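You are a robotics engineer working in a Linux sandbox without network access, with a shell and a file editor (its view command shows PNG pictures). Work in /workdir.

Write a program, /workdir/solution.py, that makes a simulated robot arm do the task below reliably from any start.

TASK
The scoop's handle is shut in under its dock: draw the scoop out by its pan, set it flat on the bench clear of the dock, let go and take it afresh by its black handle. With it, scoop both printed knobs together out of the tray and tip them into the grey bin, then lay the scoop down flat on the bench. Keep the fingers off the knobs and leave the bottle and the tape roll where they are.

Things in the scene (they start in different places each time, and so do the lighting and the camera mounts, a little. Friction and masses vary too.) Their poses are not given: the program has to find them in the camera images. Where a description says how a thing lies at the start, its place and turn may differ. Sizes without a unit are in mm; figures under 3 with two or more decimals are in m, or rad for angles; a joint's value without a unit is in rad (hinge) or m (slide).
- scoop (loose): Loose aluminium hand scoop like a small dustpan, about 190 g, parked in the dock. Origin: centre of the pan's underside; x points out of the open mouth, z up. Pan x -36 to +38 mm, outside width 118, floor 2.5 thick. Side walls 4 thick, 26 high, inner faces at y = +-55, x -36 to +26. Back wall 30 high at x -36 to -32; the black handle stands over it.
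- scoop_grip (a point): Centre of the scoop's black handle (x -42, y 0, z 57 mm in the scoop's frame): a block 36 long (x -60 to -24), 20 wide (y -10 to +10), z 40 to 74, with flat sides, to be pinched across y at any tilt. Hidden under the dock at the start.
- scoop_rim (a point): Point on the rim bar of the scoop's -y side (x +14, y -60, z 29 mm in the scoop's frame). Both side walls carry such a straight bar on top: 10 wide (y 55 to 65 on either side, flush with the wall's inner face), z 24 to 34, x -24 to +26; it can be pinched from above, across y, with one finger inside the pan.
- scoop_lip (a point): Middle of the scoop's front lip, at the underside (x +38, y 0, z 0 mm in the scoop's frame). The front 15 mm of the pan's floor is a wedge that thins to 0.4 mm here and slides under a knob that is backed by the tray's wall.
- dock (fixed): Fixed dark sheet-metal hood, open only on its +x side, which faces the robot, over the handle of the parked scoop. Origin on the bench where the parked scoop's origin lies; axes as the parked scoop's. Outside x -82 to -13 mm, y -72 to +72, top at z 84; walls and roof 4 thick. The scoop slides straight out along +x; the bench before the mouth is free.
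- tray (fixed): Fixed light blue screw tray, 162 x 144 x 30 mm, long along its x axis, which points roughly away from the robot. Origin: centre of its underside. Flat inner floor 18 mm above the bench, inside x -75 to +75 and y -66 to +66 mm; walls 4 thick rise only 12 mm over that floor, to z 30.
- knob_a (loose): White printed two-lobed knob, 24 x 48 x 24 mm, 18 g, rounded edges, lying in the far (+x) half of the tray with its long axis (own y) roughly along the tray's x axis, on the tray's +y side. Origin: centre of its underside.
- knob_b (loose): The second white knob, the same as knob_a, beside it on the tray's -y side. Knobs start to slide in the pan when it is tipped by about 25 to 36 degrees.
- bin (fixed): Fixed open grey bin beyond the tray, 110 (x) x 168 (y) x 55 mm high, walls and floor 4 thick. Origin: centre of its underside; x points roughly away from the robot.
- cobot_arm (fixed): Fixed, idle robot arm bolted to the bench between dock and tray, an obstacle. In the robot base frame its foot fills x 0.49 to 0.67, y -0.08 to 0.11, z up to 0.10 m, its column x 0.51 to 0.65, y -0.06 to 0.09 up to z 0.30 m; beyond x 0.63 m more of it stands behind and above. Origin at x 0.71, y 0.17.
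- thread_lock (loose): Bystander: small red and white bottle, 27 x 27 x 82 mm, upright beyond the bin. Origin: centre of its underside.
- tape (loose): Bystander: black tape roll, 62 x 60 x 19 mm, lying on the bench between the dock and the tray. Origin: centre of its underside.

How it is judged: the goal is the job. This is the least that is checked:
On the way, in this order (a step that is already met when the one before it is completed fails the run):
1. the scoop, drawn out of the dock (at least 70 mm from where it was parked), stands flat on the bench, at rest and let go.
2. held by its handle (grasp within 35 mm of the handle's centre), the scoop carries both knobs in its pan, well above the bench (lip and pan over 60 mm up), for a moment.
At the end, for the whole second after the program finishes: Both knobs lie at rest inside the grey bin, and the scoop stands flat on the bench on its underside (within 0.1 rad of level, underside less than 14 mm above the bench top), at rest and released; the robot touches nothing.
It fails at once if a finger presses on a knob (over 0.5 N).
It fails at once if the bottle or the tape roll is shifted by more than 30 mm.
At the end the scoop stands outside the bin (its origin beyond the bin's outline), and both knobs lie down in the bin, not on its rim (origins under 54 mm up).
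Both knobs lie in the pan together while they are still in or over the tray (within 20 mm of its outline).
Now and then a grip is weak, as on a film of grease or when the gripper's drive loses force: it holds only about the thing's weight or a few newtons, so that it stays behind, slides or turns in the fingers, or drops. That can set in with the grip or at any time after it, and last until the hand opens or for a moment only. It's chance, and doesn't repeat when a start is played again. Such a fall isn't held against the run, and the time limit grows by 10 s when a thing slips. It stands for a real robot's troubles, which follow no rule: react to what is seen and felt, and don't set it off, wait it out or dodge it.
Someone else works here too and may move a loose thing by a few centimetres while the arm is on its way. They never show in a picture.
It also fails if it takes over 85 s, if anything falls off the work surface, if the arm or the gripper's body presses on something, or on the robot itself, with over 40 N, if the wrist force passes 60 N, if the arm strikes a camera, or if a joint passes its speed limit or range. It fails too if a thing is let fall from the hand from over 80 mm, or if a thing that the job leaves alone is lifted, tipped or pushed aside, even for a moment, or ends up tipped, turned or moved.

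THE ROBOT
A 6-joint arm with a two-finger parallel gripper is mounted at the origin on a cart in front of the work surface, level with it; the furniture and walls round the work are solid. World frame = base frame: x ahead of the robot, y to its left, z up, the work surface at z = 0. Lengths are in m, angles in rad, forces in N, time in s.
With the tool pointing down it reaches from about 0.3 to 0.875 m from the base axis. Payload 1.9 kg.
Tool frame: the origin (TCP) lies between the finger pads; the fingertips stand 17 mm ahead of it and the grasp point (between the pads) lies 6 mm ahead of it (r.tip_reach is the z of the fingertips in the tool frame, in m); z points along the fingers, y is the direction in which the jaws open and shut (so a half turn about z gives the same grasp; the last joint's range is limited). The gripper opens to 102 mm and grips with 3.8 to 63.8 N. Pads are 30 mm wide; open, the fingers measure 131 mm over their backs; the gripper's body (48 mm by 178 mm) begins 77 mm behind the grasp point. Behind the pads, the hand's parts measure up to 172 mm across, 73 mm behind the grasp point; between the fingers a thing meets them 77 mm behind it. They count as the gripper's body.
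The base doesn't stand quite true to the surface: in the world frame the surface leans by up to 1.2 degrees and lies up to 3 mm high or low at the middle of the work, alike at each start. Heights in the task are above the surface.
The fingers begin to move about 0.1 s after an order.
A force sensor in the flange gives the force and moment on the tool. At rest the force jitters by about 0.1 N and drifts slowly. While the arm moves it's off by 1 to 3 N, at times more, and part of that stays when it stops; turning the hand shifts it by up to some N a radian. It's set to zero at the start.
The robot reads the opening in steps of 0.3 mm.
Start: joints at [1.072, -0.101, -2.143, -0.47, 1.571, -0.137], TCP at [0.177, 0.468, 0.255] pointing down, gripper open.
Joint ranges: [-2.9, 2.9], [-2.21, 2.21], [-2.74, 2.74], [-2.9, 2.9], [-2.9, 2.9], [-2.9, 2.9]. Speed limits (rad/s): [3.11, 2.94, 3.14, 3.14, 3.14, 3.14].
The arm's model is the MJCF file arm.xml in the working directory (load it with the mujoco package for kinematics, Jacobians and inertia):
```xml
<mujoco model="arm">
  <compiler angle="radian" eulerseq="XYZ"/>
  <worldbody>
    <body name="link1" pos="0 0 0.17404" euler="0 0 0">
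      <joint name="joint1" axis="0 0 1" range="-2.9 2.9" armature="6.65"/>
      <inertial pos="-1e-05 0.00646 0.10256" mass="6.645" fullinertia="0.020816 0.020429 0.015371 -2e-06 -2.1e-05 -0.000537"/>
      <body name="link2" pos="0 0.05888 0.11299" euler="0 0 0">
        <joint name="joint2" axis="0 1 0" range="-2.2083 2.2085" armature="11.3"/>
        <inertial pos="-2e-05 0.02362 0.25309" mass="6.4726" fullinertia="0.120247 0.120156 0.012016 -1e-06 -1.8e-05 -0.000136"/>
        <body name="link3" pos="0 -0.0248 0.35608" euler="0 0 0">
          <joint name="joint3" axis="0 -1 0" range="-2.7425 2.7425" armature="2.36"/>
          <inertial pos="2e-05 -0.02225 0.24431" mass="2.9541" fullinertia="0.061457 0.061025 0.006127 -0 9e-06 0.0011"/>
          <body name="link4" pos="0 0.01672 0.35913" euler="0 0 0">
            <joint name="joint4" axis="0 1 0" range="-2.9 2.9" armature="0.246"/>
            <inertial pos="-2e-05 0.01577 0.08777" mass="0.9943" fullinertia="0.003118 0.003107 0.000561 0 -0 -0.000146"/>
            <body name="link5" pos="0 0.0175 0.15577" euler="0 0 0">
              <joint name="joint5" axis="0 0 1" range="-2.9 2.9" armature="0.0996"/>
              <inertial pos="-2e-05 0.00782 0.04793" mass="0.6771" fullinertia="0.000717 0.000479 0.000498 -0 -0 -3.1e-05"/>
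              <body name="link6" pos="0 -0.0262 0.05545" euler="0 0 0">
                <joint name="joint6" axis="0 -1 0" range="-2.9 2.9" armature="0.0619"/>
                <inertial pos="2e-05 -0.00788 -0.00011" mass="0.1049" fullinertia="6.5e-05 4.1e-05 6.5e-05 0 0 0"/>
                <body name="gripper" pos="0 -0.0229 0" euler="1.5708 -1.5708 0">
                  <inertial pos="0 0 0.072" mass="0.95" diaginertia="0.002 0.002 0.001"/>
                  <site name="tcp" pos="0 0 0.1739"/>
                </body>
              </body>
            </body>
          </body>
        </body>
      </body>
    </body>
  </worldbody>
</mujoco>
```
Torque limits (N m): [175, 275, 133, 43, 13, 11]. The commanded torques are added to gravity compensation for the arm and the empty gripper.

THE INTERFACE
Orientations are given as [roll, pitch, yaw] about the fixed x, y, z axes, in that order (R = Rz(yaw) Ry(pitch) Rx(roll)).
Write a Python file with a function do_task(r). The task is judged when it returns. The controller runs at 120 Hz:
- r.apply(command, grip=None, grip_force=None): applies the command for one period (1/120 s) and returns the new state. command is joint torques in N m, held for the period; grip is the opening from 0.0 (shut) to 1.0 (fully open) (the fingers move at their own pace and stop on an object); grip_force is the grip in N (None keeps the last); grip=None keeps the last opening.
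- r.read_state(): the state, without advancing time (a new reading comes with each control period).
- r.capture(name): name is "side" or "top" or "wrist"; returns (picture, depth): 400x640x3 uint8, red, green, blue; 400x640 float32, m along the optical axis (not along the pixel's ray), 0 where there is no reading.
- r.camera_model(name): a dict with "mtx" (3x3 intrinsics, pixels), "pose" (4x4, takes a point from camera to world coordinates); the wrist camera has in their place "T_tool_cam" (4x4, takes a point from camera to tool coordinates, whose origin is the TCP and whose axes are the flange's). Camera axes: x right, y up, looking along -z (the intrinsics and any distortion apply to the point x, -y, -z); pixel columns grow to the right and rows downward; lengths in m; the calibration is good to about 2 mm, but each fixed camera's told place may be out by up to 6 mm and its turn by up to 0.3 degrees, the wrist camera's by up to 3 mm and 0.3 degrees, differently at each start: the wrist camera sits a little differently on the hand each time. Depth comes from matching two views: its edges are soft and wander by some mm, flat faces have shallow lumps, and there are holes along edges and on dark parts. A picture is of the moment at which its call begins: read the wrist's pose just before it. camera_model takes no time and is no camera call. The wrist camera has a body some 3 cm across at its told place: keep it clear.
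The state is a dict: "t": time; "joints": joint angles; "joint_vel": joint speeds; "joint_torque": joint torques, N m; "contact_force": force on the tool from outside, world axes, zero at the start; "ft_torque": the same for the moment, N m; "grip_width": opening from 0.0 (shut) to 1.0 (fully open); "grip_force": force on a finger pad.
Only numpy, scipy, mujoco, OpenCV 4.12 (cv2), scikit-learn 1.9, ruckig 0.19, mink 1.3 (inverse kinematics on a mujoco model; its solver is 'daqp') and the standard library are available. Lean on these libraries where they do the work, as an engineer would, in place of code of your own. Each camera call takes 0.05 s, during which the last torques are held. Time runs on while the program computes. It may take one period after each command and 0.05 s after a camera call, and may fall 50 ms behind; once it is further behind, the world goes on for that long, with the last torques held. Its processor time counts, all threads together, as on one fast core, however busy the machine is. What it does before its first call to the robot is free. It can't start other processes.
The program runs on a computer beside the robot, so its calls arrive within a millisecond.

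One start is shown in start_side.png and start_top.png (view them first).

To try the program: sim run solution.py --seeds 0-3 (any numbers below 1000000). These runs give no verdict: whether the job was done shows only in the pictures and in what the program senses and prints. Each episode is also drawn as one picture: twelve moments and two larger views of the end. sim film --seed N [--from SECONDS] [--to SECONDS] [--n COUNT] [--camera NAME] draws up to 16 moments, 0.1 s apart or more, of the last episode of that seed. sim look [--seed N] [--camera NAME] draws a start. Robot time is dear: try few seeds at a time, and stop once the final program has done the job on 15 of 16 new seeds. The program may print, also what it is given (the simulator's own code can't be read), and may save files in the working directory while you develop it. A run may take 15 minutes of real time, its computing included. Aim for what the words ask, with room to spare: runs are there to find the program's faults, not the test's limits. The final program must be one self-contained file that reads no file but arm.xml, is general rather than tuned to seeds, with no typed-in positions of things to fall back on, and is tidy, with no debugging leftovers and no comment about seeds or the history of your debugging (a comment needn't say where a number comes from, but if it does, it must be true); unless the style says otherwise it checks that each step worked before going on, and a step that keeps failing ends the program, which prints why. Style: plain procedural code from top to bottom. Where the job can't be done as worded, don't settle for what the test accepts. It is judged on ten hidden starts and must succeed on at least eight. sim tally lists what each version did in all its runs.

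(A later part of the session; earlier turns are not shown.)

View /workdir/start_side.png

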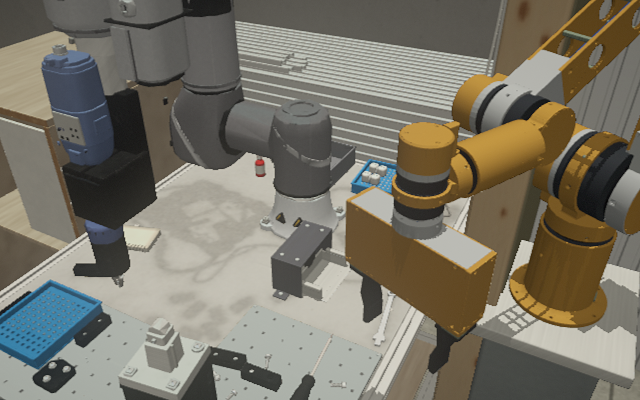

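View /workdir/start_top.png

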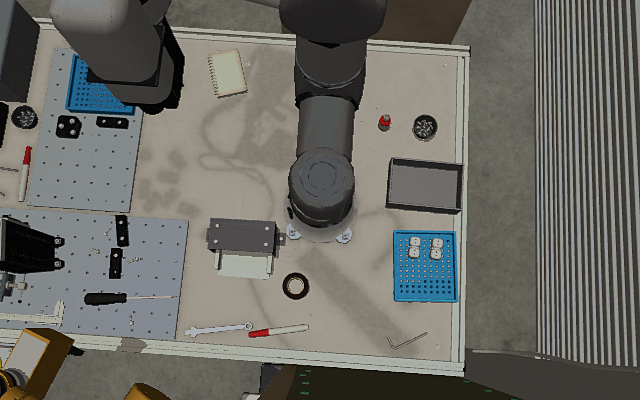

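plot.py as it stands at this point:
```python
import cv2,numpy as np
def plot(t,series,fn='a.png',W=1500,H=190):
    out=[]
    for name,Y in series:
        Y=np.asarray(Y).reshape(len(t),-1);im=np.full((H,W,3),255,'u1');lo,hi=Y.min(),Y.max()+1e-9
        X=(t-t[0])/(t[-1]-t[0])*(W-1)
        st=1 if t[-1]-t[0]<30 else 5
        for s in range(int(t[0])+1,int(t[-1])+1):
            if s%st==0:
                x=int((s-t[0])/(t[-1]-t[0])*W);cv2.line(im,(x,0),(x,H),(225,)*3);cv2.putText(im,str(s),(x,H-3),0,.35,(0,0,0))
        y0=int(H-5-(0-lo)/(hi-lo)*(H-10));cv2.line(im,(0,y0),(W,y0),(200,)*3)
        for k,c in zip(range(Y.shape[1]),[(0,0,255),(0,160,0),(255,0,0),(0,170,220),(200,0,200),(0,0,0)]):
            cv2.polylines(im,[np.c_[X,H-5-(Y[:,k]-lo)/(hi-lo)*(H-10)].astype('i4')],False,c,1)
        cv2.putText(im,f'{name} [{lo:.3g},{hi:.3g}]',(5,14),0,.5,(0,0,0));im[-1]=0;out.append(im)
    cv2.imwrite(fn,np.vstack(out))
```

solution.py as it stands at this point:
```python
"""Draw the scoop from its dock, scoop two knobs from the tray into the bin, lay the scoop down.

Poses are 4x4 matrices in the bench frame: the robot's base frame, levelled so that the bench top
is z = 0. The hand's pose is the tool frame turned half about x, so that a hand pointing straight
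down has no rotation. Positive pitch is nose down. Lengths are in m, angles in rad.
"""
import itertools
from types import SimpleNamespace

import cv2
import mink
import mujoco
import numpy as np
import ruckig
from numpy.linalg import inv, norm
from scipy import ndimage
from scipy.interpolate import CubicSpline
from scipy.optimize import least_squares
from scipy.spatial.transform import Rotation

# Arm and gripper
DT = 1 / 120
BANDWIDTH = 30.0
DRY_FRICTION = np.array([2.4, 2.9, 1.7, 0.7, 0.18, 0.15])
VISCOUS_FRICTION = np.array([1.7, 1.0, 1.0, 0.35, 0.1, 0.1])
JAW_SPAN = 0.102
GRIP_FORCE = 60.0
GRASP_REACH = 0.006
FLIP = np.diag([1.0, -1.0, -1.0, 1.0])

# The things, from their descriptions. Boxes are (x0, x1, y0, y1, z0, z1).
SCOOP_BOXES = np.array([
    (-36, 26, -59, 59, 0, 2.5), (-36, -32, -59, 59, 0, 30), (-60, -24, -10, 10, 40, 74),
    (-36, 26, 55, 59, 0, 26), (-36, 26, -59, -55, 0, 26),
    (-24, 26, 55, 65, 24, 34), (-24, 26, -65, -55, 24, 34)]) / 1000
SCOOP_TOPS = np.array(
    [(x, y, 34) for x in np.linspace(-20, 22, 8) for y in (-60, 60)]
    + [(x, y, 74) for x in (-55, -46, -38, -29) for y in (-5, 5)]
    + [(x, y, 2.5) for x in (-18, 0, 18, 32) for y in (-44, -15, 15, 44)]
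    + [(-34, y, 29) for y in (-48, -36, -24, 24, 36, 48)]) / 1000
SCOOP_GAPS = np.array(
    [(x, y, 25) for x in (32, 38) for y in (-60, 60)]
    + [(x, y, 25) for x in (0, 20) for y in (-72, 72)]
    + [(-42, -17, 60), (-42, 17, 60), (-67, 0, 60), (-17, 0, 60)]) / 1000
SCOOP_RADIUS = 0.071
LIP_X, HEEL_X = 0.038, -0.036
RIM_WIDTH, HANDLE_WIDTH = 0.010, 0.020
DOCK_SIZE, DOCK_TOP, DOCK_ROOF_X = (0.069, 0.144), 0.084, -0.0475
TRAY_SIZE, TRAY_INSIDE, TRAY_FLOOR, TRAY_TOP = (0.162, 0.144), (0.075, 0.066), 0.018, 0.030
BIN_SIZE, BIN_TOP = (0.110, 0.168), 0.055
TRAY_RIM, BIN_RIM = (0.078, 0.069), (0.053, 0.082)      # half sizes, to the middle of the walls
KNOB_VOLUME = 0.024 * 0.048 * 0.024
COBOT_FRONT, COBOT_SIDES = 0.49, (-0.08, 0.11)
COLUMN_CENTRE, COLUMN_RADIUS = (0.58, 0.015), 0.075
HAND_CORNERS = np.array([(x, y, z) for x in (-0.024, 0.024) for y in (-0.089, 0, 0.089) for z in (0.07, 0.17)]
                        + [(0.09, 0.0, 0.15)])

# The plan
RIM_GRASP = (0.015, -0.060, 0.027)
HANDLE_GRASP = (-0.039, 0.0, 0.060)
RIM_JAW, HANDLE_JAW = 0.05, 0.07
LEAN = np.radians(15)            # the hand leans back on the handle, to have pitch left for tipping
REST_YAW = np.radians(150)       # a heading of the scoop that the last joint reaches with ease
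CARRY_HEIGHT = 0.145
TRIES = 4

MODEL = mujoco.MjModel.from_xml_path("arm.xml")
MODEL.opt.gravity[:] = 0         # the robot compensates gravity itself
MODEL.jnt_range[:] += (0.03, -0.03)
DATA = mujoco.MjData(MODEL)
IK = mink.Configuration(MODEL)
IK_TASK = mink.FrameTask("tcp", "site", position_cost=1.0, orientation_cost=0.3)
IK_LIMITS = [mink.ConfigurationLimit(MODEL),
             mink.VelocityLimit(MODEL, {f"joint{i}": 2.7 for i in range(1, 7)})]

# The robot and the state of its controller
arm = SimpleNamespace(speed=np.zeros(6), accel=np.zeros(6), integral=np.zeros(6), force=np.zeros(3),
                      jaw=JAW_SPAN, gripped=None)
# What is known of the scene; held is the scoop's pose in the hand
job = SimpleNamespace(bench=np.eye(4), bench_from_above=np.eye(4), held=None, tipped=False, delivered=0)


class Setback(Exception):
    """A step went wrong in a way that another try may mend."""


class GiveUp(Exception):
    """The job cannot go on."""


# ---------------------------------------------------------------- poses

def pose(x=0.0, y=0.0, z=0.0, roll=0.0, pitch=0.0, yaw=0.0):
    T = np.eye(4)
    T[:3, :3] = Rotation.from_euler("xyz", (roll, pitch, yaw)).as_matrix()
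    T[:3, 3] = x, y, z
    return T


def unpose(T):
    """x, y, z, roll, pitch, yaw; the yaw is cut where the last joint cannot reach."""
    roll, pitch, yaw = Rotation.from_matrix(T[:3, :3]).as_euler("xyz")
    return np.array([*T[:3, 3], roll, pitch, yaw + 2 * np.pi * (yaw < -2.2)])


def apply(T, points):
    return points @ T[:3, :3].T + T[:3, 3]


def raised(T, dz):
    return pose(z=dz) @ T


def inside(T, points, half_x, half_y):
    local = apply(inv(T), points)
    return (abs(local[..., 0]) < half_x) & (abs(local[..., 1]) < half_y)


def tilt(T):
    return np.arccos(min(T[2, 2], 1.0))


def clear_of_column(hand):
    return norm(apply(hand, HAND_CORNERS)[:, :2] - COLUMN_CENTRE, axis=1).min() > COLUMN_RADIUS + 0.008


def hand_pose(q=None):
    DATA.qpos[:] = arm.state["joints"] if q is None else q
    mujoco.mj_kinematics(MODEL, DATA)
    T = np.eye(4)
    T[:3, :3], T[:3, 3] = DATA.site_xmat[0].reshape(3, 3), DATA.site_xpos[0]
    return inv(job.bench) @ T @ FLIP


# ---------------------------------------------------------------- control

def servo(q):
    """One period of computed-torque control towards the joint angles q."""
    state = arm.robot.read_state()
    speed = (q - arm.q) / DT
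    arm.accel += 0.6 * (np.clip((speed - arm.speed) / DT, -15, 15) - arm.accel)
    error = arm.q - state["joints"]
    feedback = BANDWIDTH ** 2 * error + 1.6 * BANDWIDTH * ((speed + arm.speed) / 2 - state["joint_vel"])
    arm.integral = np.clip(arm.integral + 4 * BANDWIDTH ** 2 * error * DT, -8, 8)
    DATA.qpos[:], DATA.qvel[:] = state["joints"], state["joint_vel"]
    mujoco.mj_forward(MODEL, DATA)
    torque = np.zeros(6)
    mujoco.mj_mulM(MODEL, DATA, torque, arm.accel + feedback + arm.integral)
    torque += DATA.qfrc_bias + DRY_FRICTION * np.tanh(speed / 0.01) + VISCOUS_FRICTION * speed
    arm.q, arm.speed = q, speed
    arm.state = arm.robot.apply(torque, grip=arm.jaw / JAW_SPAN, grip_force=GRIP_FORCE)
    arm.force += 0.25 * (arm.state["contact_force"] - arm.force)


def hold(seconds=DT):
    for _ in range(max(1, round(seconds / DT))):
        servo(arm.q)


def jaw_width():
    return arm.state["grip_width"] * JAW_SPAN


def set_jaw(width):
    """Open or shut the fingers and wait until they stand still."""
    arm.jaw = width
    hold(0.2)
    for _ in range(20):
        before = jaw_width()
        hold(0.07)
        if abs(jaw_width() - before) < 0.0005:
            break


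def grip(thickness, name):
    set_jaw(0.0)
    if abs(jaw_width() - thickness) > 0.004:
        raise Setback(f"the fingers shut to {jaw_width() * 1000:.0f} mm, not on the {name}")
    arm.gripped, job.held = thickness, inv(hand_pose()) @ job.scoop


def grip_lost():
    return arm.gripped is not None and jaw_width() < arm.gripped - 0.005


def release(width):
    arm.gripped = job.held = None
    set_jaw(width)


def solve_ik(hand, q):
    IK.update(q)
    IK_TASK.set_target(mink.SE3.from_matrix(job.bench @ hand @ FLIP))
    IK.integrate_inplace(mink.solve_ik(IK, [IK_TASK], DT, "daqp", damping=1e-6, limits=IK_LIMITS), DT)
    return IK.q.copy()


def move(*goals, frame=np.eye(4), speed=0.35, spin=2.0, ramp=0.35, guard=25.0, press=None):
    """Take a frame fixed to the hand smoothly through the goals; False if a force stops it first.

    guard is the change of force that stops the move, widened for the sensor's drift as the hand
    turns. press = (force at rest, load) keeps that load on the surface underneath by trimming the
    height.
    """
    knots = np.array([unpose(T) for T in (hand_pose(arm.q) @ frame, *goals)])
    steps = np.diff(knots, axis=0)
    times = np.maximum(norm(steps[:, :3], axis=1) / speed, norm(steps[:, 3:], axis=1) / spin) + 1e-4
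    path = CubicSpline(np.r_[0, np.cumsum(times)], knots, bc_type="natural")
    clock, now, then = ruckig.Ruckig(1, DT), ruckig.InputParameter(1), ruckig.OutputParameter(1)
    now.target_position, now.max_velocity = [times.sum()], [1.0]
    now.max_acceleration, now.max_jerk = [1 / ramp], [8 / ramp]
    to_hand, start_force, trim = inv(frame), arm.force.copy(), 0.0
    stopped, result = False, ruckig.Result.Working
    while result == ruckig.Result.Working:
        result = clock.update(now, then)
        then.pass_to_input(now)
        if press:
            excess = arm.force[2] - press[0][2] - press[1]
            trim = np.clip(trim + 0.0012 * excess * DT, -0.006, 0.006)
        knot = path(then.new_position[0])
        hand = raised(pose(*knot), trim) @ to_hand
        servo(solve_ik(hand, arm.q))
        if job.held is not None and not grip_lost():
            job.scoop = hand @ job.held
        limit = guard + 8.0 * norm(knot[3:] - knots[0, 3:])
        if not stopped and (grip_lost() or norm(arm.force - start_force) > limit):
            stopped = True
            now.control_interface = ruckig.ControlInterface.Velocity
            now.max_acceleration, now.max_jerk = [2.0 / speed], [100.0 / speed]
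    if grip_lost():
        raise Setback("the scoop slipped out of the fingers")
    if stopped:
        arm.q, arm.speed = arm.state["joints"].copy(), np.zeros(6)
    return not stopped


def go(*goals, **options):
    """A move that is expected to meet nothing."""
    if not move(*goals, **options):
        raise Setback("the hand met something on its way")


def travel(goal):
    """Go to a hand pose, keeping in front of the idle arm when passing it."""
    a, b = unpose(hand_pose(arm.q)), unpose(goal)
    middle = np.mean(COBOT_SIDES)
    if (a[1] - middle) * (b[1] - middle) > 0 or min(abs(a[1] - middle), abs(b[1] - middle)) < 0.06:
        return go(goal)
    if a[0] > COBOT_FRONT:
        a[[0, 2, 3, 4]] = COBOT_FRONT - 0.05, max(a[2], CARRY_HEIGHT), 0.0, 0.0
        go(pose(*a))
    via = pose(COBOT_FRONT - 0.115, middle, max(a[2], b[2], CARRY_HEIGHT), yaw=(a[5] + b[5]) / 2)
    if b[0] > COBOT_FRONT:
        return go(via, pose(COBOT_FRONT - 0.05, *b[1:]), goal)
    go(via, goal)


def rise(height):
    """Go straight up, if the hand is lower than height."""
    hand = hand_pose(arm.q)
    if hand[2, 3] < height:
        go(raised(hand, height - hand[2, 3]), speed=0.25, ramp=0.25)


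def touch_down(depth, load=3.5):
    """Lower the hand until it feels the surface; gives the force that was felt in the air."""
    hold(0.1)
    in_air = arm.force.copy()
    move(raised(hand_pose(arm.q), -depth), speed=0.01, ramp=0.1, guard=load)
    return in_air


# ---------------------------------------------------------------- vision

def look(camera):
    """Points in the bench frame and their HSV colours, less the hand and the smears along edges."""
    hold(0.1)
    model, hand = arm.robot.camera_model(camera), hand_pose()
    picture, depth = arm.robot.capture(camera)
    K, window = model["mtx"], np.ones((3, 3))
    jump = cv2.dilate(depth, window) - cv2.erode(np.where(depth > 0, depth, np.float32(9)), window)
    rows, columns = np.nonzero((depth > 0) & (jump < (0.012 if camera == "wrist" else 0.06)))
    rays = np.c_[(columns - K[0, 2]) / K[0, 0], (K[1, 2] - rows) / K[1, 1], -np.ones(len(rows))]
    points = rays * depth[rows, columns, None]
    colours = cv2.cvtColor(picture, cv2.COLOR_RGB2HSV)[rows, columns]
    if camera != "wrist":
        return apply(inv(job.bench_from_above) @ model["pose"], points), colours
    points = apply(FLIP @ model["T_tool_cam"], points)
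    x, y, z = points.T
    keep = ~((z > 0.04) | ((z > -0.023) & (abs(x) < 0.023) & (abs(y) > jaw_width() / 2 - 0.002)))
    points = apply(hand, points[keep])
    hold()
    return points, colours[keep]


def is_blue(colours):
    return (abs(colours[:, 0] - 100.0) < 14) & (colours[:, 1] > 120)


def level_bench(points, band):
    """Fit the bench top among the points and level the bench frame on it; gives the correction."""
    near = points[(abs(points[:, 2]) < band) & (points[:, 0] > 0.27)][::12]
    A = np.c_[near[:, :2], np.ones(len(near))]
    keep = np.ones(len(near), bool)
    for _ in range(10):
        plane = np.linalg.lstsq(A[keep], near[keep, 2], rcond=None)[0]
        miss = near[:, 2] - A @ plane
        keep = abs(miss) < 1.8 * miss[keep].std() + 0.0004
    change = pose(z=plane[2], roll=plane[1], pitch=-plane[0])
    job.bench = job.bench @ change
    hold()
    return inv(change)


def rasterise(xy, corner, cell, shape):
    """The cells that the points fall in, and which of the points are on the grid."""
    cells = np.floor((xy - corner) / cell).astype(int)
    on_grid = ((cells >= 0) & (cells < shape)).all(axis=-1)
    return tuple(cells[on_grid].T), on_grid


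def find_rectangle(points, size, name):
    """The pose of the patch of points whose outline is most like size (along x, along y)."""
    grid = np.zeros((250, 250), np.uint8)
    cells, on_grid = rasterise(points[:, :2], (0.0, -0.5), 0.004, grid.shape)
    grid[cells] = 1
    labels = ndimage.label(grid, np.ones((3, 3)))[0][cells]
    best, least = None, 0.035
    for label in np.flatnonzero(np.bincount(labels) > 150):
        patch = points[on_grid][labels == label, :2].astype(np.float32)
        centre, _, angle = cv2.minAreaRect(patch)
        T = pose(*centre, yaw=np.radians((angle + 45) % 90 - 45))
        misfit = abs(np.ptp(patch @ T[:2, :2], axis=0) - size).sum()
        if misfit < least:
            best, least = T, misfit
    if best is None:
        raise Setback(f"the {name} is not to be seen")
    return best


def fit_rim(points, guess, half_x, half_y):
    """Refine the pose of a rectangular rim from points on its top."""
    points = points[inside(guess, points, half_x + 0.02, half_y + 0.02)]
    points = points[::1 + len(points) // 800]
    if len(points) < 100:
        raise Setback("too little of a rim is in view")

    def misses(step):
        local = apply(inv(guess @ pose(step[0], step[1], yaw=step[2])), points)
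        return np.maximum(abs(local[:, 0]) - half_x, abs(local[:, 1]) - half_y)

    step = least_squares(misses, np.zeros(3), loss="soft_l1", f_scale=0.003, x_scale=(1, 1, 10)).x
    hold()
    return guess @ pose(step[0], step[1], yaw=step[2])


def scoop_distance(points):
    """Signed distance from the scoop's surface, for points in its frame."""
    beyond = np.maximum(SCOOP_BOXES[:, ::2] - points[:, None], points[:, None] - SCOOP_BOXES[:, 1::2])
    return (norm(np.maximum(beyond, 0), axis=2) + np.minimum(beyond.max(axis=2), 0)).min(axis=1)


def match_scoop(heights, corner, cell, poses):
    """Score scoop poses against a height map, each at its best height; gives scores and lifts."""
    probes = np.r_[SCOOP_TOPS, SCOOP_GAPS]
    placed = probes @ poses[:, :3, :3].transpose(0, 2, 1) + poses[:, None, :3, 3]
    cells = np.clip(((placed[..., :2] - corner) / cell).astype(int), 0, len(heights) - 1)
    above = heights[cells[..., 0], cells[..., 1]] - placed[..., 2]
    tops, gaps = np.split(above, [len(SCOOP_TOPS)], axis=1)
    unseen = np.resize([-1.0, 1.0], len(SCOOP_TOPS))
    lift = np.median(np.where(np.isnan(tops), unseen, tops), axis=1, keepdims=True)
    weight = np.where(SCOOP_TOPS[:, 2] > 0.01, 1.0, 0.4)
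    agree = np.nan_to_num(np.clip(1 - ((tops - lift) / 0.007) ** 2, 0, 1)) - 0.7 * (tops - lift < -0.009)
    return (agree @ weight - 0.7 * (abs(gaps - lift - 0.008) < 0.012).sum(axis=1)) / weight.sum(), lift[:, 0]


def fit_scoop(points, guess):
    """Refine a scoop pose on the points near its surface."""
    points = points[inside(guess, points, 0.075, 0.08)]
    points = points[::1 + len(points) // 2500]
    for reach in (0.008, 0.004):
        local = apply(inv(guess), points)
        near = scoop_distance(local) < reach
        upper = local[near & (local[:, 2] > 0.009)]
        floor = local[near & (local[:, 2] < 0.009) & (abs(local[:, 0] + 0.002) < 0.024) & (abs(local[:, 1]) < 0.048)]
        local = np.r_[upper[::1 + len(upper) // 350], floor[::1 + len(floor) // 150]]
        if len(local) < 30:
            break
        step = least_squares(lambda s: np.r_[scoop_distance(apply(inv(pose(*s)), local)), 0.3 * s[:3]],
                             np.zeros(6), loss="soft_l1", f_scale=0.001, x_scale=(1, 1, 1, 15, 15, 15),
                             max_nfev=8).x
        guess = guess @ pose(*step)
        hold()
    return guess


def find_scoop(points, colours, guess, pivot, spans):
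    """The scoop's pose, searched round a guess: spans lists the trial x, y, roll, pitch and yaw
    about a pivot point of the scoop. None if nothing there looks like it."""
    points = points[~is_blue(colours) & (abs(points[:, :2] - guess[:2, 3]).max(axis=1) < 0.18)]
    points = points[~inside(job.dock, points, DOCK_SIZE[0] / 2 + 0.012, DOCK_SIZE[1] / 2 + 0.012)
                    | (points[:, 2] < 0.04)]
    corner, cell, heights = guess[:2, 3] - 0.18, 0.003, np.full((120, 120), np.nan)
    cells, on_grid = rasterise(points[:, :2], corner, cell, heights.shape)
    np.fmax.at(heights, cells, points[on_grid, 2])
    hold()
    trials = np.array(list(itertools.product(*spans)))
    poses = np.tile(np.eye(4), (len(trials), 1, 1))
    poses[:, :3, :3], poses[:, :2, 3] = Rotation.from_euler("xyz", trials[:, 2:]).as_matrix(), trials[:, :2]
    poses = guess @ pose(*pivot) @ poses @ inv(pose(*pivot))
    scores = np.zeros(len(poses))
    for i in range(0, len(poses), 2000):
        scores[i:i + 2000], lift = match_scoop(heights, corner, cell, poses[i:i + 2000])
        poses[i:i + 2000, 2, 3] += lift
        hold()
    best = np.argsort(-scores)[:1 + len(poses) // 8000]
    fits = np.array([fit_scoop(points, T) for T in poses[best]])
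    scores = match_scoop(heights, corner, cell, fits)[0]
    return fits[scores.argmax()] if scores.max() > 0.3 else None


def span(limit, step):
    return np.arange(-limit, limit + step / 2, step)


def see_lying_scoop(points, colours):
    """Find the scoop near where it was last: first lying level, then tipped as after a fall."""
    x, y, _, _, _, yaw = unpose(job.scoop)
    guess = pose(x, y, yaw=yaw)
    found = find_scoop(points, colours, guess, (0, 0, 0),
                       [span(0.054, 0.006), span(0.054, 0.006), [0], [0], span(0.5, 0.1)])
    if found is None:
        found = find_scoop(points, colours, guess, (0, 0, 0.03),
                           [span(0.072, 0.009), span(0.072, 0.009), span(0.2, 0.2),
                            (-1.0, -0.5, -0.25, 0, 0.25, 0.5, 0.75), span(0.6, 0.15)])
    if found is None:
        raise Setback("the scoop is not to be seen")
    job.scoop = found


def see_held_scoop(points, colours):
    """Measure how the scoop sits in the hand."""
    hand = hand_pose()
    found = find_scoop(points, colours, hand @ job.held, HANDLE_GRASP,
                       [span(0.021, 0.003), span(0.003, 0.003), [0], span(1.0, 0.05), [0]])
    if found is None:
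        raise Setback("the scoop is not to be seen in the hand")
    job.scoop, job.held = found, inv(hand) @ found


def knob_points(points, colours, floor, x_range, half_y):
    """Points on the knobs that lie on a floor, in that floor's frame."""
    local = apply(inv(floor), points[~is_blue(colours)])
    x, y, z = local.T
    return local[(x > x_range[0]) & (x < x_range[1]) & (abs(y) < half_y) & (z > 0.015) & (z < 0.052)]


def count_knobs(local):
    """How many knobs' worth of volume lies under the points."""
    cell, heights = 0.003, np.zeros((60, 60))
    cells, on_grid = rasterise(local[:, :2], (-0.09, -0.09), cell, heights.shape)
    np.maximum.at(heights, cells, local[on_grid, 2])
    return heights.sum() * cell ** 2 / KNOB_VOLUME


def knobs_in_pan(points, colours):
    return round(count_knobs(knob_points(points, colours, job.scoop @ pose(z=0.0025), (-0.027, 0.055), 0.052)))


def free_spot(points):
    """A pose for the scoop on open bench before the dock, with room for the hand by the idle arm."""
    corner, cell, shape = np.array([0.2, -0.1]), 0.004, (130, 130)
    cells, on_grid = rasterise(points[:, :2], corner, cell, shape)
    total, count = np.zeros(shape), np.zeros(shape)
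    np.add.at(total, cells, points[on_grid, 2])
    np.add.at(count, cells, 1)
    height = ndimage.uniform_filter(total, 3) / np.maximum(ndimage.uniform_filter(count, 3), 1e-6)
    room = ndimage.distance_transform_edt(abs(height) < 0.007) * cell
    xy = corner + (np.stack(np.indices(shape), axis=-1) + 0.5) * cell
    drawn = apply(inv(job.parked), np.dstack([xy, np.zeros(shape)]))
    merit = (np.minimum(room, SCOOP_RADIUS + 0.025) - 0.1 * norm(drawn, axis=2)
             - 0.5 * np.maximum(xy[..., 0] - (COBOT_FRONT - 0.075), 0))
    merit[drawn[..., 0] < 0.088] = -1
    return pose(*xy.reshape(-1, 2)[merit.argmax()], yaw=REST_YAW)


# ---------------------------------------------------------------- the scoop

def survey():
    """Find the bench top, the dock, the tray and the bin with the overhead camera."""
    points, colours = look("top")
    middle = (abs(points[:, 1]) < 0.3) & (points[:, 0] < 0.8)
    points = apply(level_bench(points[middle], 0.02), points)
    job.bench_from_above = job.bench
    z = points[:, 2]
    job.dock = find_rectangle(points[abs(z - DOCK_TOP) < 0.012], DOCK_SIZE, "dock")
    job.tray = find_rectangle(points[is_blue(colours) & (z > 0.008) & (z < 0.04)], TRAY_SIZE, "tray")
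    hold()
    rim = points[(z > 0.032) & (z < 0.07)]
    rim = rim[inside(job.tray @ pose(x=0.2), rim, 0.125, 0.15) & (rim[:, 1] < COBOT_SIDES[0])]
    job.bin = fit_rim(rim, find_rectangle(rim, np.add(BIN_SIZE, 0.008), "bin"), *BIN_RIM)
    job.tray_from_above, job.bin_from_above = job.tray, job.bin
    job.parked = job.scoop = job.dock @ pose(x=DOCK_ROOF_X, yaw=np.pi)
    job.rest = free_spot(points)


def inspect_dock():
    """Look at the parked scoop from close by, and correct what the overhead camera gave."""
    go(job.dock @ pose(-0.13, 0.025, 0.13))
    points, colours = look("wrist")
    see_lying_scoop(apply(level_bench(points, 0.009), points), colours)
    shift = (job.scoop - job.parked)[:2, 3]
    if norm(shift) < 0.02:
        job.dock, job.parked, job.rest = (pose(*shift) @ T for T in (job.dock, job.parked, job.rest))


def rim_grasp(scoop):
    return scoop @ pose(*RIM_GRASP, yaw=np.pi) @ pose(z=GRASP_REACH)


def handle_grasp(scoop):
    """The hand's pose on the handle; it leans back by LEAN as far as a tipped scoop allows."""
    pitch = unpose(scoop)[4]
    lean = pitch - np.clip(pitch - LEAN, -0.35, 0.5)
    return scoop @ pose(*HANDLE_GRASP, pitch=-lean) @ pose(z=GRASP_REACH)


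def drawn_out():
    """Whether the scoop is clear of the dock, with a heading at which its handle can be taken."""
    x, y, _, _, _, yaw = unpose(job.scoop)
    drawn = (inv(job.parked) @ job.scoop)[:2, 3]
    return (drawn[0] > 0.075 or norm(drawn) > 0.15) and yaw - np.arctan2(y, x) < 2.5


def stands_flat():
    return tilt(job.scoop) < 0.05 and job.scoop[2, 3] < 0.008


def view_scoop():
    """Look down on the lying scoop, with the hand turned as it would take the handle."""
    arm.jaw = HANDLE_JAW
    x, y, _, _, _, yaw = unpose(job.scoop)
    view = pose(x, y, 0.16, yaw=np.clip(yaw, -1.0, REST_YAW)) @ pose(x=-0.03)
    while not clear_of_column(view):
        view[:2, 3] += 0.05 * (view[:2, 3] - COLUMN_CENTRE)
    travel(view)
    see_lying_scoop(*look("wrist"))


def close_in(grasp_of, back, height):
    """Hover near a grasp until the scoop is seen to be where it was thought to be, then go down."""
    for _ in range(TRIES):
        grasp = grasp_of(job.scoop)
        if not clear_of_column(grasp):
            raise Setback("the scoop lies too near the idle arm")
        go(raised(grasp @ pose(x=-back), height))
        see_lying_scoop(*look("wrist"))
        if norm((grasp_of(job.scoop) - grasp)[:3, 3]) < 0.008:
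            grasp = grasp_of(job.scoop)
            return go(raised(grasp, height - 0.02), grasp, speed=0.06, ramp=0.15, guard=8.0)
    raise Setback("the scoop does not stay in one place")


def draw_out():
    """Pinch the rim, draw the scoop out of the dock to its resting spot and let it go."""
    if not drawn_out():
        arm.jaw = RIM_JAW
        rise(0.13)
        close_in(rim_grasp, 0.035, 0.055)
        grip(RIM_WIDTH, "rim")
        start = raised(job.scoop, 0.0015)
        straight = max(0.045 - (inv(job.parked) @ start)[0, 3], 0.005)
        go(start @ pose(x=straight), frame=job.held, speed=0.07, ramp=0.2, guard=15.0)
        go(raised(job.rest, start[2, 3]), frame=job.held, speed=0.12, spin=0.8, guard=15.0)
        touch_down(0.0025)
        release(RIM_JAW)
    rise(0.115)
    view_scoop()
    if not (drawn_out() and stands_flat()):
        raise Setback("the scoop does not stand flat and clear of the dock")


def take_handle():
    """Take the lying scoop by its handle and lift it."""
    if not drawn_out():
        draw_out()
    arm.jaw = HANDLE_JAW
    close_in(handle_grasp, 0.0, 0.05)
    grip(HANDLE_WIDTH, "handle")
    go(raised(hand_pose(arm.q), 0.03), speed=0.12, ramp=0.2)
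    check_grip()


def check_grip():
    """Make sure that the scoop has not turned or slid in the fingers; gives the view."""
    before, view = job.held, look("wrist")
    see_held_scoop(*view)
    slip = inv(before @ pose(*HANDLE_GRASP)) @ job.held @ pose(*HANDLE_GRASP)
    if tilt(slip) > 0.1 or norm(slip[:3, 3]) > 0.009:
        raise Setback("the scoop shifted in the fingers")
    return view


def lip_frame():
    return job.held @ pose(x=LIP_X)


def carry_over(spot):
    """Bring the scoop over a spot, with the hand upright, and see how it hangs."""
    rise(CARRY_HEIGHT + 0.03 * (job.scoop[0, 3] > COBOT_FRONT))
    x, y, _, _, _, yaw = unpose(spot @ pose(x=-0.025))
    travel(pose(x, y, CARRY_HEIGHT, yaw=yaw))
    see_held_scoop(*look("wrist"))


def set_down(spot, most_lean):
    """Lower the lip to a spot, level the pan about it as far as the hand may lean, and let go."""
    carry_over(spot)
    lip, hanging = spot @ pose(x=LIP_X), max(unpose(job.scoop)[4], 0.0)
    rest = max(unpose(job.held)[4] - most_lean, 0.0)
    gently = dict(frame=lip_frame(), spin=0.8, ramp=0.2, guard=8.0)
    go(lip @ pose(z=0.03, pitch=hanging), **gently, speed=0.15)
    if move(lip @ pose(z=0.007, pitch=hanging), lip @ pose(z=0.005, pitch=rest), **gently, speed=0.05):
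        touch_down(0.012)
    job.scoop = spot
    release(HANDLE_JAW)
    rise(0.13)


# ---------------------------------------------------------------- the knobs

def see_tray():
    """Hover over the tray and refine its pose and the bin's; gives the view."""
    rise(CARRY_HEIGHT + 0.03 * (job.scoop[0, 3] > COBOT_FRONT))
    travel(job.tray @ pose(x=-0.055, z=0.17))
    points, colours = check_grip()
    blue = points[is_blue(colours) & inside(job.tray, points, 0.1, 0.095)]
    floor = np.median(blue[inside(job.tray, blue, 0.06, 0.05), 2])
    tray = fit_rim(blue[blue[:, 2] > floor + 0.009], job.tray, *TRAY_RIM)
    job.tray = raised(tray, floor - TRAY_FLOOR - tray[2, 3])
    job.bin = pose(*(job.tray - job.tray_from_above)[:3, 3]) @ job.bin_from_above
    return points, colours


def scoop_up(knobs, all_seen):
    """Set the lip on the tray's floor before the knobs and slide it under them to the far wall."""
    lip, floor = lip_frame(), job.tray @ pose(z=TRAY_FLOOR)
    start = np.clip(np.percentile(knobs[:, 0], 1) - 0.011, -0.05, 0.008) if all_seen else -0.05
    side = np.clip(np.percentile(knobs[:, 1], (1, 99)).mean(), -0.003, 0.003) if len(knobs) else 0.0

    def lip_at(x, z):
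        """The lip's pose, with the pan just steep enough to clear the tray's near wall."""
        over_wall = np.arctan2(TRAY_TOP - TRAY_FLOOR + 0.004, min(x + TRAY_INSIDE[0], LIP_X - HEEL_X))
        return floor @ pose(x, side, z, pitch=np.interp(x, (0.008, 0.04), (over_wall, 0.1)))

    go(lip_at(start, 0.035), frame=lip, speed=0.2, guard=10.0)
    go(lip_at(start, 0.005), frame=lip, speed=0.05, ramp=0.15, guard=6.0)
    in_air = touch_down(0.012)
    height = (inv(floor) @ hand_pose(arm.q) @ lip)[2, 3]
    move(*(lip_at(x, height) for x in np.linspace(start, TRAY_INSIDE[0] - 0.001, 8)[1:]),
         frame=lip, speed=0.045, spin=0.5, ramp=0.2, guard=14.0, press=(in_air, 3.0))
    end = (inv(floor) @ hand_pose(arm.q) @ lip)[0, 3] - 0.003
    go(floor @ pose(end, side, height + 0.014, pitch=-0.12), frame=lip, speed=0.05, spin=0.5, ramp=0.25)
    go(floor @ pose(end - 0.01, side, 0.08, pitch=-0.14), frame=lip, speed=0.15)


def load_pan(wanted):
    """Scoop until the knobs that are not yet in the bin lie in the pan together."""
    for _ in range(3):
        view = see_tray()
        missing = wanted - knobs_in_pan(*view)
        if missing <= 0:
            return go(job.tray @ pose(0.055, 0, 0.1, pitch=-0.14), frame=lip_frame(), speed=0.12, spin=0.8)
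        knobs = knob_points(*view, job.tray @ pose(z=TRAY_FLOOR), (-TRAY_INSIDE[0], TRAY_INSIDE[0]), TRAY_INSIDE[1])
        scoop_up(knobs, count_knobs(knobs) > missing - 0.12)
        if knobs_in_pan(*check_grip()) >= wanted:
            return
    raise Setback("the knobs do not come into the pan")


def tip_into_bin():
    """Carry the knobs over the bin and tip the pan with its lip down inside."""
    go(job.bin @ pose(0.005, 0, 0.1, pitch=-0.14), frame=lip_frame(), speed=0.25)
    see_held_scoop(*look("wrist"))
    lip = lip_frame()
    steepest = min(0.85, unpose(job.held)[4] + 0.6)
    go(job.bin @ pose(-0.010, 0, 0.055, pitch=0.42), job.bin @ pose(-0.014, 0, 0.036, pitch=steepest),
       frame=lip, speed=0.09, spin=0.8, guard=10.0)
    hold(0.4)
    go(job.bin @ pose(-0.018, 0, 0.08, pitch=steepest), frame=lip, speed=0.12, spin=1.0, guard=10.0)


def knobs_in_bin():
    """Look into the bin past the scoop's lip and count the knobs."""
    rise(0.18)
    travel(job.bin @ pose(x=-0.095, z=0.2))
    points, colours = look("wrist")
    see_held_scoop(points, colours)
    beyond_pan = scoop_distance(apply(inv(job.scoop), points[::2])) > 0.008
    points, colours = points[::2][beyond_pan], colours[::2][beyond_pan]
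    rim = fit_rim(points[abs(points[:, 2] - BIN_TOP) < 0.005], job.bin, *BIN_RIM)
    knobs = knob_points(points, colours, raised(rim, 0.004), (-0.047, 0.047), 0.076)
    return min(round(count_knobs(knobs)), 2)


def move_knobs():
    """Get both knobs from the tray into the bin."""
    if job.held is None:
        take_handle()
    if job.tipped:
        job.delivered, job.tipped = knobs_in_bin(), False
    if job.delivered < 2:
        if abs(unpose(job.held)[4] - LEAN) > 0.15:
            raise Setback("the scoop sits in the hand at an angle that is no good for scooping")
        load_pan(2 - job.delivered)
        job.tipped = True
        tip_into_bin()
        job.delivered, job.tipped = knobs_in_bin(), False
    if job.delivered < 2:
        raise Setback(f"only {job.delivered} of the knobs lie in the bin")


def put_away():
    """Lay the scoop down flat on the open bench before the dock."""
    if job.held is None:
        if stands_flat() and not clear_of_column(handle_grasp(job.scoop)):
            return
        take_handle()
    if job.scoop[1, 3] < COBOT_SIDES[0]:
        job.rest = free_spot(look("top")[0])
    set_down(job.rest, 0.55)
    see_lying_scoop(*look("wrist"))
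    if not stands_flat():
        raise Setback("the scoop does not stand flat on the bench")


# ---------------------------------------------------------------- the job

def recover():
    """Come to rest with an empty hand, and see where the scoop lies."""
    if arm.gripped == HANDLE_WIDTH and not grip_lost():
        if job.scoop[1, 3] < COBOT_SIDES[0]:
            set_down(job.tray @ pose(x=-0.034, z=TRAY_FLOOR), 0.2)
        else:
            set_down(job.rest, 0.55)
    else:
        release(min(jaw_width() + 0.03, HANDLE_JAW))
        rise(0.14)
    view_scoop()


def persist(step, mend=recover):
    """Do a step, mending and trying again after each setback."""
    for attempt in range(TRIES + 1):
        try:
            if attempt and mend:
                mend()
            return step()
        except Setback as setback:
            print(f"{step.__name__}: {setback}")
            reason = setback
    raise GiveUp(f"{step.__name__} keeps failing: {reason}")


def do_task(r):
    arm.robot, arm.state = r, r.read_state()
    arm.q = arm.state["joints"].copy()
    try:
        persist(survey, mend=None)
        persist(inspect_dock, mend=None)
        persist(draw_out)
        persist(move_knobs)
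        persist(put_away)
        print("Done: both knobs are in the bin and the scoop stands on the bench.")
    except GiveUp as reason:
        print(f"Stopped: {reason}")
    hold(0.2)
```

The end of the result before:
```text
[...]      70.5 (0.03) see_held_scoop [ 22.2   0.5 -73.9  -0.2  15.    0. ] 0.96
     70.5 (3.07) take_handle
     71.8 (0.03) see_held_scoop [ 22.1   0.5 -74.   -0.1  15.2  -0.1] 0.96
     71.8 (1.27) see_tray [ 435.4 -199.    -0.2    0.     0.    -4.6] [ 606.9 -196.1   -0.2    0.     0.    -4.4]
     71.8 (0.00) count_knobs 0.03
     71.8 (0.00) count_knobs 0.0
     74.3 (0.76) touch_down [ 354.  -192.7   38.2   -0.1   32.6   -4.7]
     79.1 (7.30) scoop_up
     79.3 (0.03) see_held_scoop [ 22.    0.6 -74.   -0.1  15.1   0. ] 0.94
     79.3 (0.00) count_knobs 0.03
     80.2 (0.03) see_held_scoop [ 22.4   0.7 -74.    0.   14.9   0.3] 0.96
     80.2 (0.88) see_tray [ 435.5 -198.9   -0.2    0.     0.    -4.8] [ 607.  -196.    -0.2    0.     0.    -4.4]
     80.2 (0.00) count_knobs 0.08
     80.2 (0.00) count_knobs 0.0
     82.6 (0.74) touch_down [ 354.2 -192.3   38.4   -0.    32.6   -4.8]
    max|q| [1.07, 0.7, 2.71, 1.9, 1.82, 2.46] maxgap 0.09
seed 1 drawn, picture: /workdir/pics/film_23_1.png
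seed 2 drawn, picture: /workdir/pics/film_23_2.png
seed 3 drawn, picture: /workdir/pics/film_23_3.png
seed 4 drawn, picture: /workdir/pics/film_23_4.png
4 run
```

```bash
cd /workdir; cat > v6.py <<'E'
import pickle,glob,numpy as np,cv2
R=[]
for f in sorted(glob.glob('data/run_*'))[-4:]:
    V=pickle.load(open(f,'rb'))['V'];v=min(V,key=lambda v:abs(v['t']-28.6));w=V[1]
    z=lambda v,lo,hi:cv2.applyColorMap(np.clip((v['dp']-lo)/(hi-lo)*255,0,255).astype('u1'),cv2.COLORMAP_TURBO)
    R.append(np.hstack([v['im'][:260,130:510,::-1],z(v,.2,.38)[:260,130:510],w['im'][:260,:,::-1]]))
cv2.imwrite('a.png',np.vstack(R))
E
python3 v6.py
```

View /workdir/a.png

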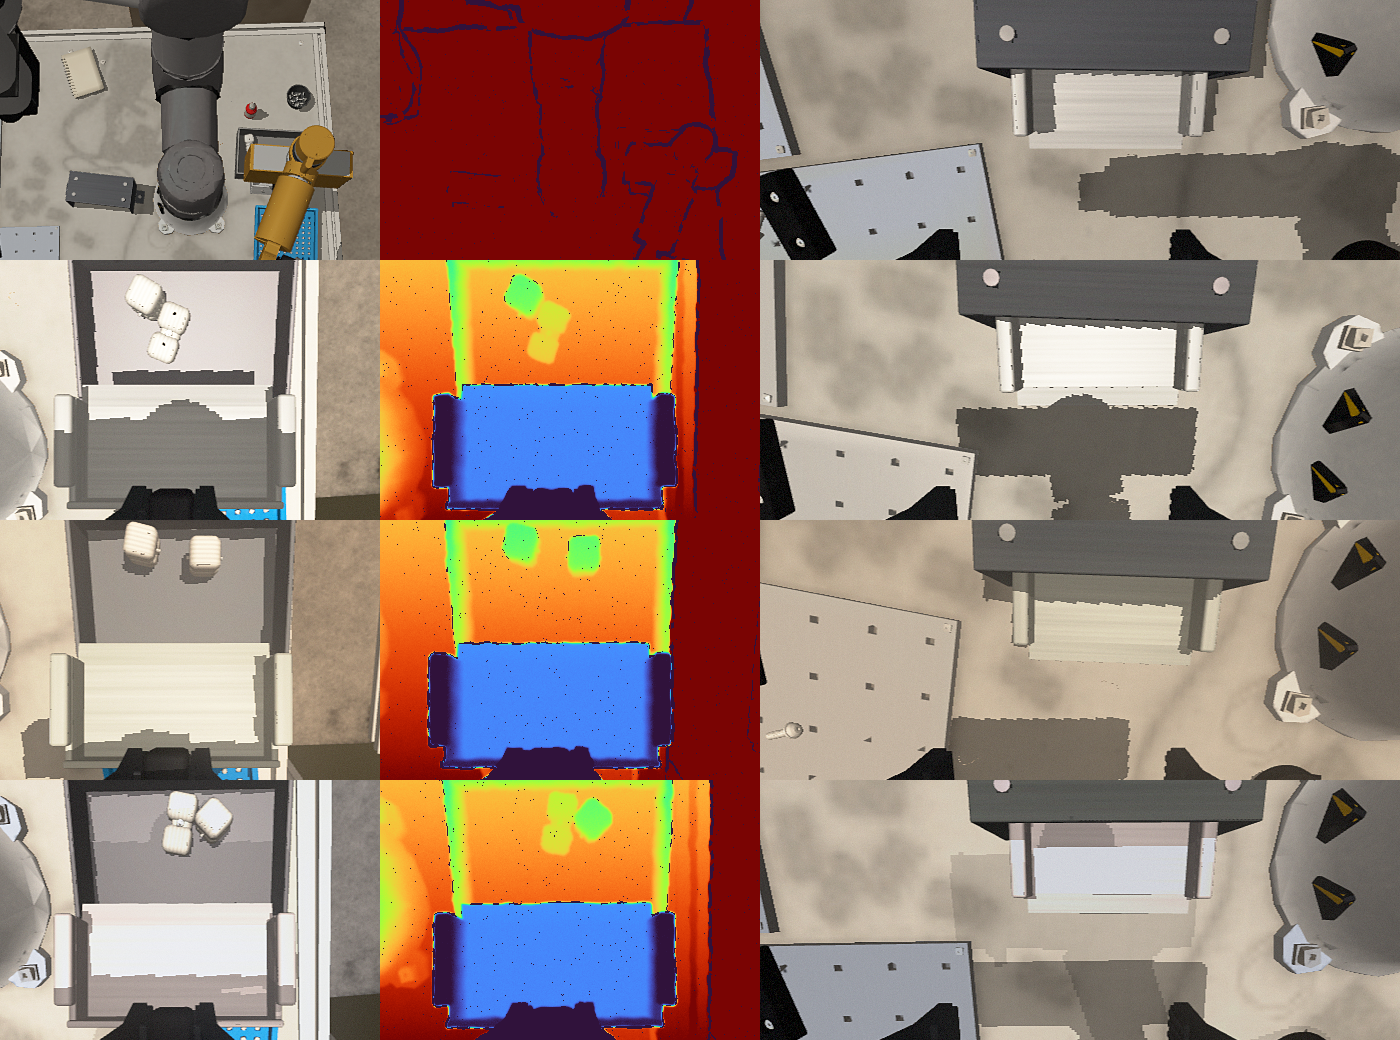

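```bash
cd /workdir; cat > ed.py <<'E'
s=open('solution.py').read()
def rep(a,b):
    global s
    assert s.count(a)==1,(s.count(a),a); s=s.replace(a,b)
def cut(a,b,new):
    global s
    i=s.index(a);j=s.index(b,i);s=s[:i]+new+s[j:]
E
cat ed.py - > e1.py <<'E'
cut('def level_bench','    change = pose(z=plane','''def level_bench(points, band):
    """Fit the bench top among the points and level the bench frame on it; gives the correction.

    band is how far the bench's points may stray from a level plane to begin with.
    """
    near = points[(abs(points[:, 2]) < 0.025) & (points[:, 0] > 0.27)][::12]
    A = np.c_[near[:, :2], np.ones(len(near))]
    miss = near[:, 2] - np.percentile(near[:, 2], 35)
    for width in np.linspace(band, band / 3, 10):
        keep = abs(miss) < width
        plane = np.linalg.lstsq(A[keep], near[keep, 2], rcond=None)[0]
        miss = near[:, 2] - A @ plane
''')
rep('level_bench(points[middle], 0.02)','level_bench(points[middle], 0.012)')
rep('level_bench(points, 0.009)','level_bench(points, 0.004)')
rep('''        guess = guess @ pose(*step)
        hold()
    return guess
''','''        guess = guess @ pose(*step)
        hold()
    # The faces hardly fix the scoop lengthwise, but the front ends of its rim bars do.
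    x, y, z = apply(inv(guess), points).T
    on_bars = x[(abs(abs(y) - 0.06) < 0.005) & (abs(z - 0.033) < 0.004) & (x > -0.01) & (x < 0.04)]
    if len(on_bars) > 40 and abs(on_bars.max() - RIM_END_X) < 0.012:
        guess = guess @ pose(x=np.percentile(on_bars, 98) + 0.001 - RIM_END_X)
    return guess
''')
rep('points = points[::1 + len(points) // 2500]','points = points[::1 + len(points) // 5000]')
rep('LIP_X, HEEL_X = 0.038, -0.036','LIP_X, HEEL_X, RIM_END_X = 0.038, -0.036, 0.026')
rep('(z > 0.015) & (z < 0.052)]','(z > 0.015) & (z < 0.058)]')
cut('def tip_into_bin','def move_knobs','''def see_bin():
    """Look at the scoop in the hand and refine the bin's pose; gives the view without the scoop."""
    points, colours = look("wrist")
    see_held_scoop(points, colours)
    near = np.flatnonzero(inside(job.bin, points, 0.075, 0.105))[::2]
    near = near[scoop_distance(apply(inv(job.scoop), points[near])) > 0.008]
    points, colours = points[near], colours[near]
    on_rim = (abs(points[:, 2] - job.bin[2, 3] - BIN_TOP) < 0.005) & ~inside(job.bin, points, 0.044, 0.073)
    job.bin = fit_rim(points[on_rim & ~inside(job.scoop, points, 0.06, 0.07)], job.bin, *BIN_RIM)
    return points, colours


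def tip_into_bin():
    """Carry the knobs over the bin and tip the pan with its lip low inside, so that they land lying."""
    go(job.bin @ pose(0.0, 0, 0.1, pitch=-0.14), frame=lip_frame(), speed=0.25)
    see_bin()
    steepest = min(0.82, unpose(job.held)[4] + 0.58)

    def lip_at(pitch):
        """The lip's pose over the bin's middle, as low as the near wall lets it be."""
        return job.bin @ pose(z=max(BIN_TOP + 0.007 - 0.051 * np.tan(pitch), 0.015), pitch=pitch)

    gently = dict(frame=lip_frame(), speed=0.1, spin=0.9, ramp=0.25, guard=10.0)
    go(*(lip_at(pitch) for pitch in np.linspace(0.1, steepest, 5)), **gently)
    hold(0.3)
    out = lip_at(steepest) @ pose(x=-0.055)
    go(out, raised(out, 0.03), **gently)


def knobs_in_bin():
    """Look into the bin past the scoop's lip and count the knobs."""
    rise(0.18)
    travel(job.bin @ pose(x=-0.085, z=0.2))
    view = see_bin()
    return min(round(count_knobs(knob_points(*view, raised(job.bin, 0.004), (-0.047, 0.047), 0.076))), 2)


''')
rep('''            return
    raise Setback("the knobs do not come into the pan")''','''            return
        if count_knobs(knobs) + knobs_in_pan(*view) < 0.3:
            raise GiveUp("a knob is not to be found in the tray, the pan or the bin")
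    raise Setback("the knobs do not come into the pan")''')
open('solution.py','w').write(s)
E
python3 e1.py
cat > off.py <<'E'
import pickle,glob,numpy as np,cv2,sys
import solution as S
from solution import *
np.set_printoptions(precision=1,suppress=True,linewidth=170)
S.hold=lambda *a:None
def F(T):
    u=unpose(T);return np.r_[u[:3]*1e3,np.degrees(u[3:])]
class R:
    def camera_model(s,n): return s.v['cm']
    def capture(s,n): return s.v['im'],s.v['dp']
arm.robot=R()
def load(v): arm.robot.v=v;arm.state=v['state'];job.__dict__.update(v['job'])
def runs(n): return [pickle.load(open(f,'rb')) for f in sorted(glob.glob('data/run_*'))[-n:]]
E
cat > t1.py <<'E'
from off import *
from plot import plot
G=[]
for d in runs(4):
    V=d['V'];load(V[1]);p,c=look('wrist');p=apply(level_bench(p,.004),p);print('bench',F(job.bench));see_lying_scoop(p,c);print(F(job.scoop));b=job.bench
    for v in V[2:9]:
        load(v);job.bench=b
        if job.held is None: see_lying_scoop(*look('wrist'));print(' ',round(v['t'],1),F(job.scoop))
        else: see_held_scoop(*look('wrist'));print('  held',F(job.held))
    for v in V:
        if 24<v['t']<29.1 and v['cam']=='wrist':
            load(v);b0=job.bin;view=see_bin();print(round(v['t'],1),F(b0),F(job.bin),count_knobs(knob_points(*view, raised(job.bin, 0.004), (-0.047, 0.047), 0.076)))
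    L=d['L'];G.append(('gf',np.interp(np.arange(0,90,.02),L[:,0],L[:,20])))
plot(np.arange(0,90,.02),G,H=120)
E
python3 t1.py
```

View /workdir/a.png

```text
bench [-0.   0.1  3.4  0.9  0.5  0. ]
[544.8 221.3   0.2   0.1   0.2 172.7]
  2.7 [545.4 221.2   0.5   0.1   0.4 172.3]
  10.8 [408.2 219.7   0.1  -0.3  -0.1 149.8]
  11.6 [408.4 219.   -0.4  -0.2  -0.3 150.3]
  held [ 21.3   0.  -73.9  -0.1  15.4  -0.4]
  held [ 14.2   0.1 -78.5  -0.1  20.5  -0.1]
  held [ 14.1   0.1 -78.4  -0.3  20.3  -0.5]
  held [ 14.6   0.  -78.5  -0.3  20.2  -0.4]
24.1 [ 668.8 -175.9    6.9    0.     0.    -5.7] [ 671.5 -176.4    6.9    0.     0.    -5.4] 0.008055651824748303
28.0 [ 668.8 -175.9    6.9    0.     0.    -5.7] [ 672.3 -177.     6.9    0.     0.    -5.3] 1.8209658678373948
bench [ 0.  -0.1  4.9  1.2  0.5  0. ]
[613.  245.2   0.2  -0.1  -0.1 190.3]
  3.1 [613.2 245.1   0.2  -0.    0.1 189.7]
  11.5 [414.  221.2   0.1   0.2  -0.2 150.2]
  12.3 [415.4 220.5   0.1   0.2  -0.  149.6]
  held [ 20.6   0.6 -73.8  -0.   15.2  -0.3]
  held [ 20.7   0.5 -73.8  -0.   15.5  -0.2]
  held [ 20.9   0.7 -73.8   0.   15.2  -0.3]
  held [ 20.8   0.7 -73.9   0.2  15.4  -0. ]
24.8 [ 667.9 -208.3    0.5    0.     0.    -3.8] [ 666.7 -210.3    0.5    0.     0.    -3.9] 0.0
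28.8 [ 667.9 -208.3    0.5    0.     0.    -3.8] [ 662.3 -209.8    0.5    0.     0.    -3.9] 1.9413963812870105
bench [ 0.1 -0.1  3.6  1.1  0.5 -0. ]
[552.7 219.2   0.2  -0.    0.4 188.7]
  3.0 [552.7 219.2   0.3   0.1   0.3 189.1]
  11.1 [414.  211.6   0.2  -0.1   0.  149.8]
  12.0 [414.9 211.3  -0.1  -0.1  -0.  149.2]
  held [ 21.7   2.5 -74.   -0.2  14.9  -0.5]
  held [ 21.5   2.6 -73.9  -0.1  15.   -0.2]
  held [ 21.3   2.7 -73.9  -0.2  15.   -0.5]
  held [ 21.4   2.7 -74.   -0.2  15.1  -0.5]
24.3 [ 607.1 -228.5   -0.1    0.     0.    -1.7] [ 608.1 -228.7   -0.1    0.     0.    -0.8] 0.0
28.3 [ 607.1 -228.5   -0.1    0.     0.    -1.7] [ 600.3 -228.6   -0.1    0.     0.    -1.3] 1.7524095723695048
bench [ 0.  -0.   1.7  1.1  0.5 -0. ]
[583.5 217.8   0.1  -0.   -0.1 178.8]
  3.0 [571.5 217.9   0.2   0.1  -0.  179.1]
  3.6 [583.5 217.6   0.1   0.1  -0.1 178.6]
  11.8 [424.1 216.3   0.1  -0.   -0.  149.9]
  12.6 [423.4 216.5   0.2  -0.1  -0.1 149.4]
  held [ 21.5   0.7 -74.   -0.   15.2  -0. ]
  held [ 21.2   0.7 -73.9   0.1  15.1   0.1]
  held [ 21.4   0.7 -74.   -0.2  15.3  -0.2]
24.8 [ 606.8 -196.1   -0.1    0.     0.    -4.4] [ 607.9 -195.3   -0.1    0.     0.    -3.6] 0.0
28.8 [ 606.8 -196.1   -0.1    0.     0.    -4.4] [ 603.3 -195.    -0.1    0.     0.    -3.6] 1.8715600127705447
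```

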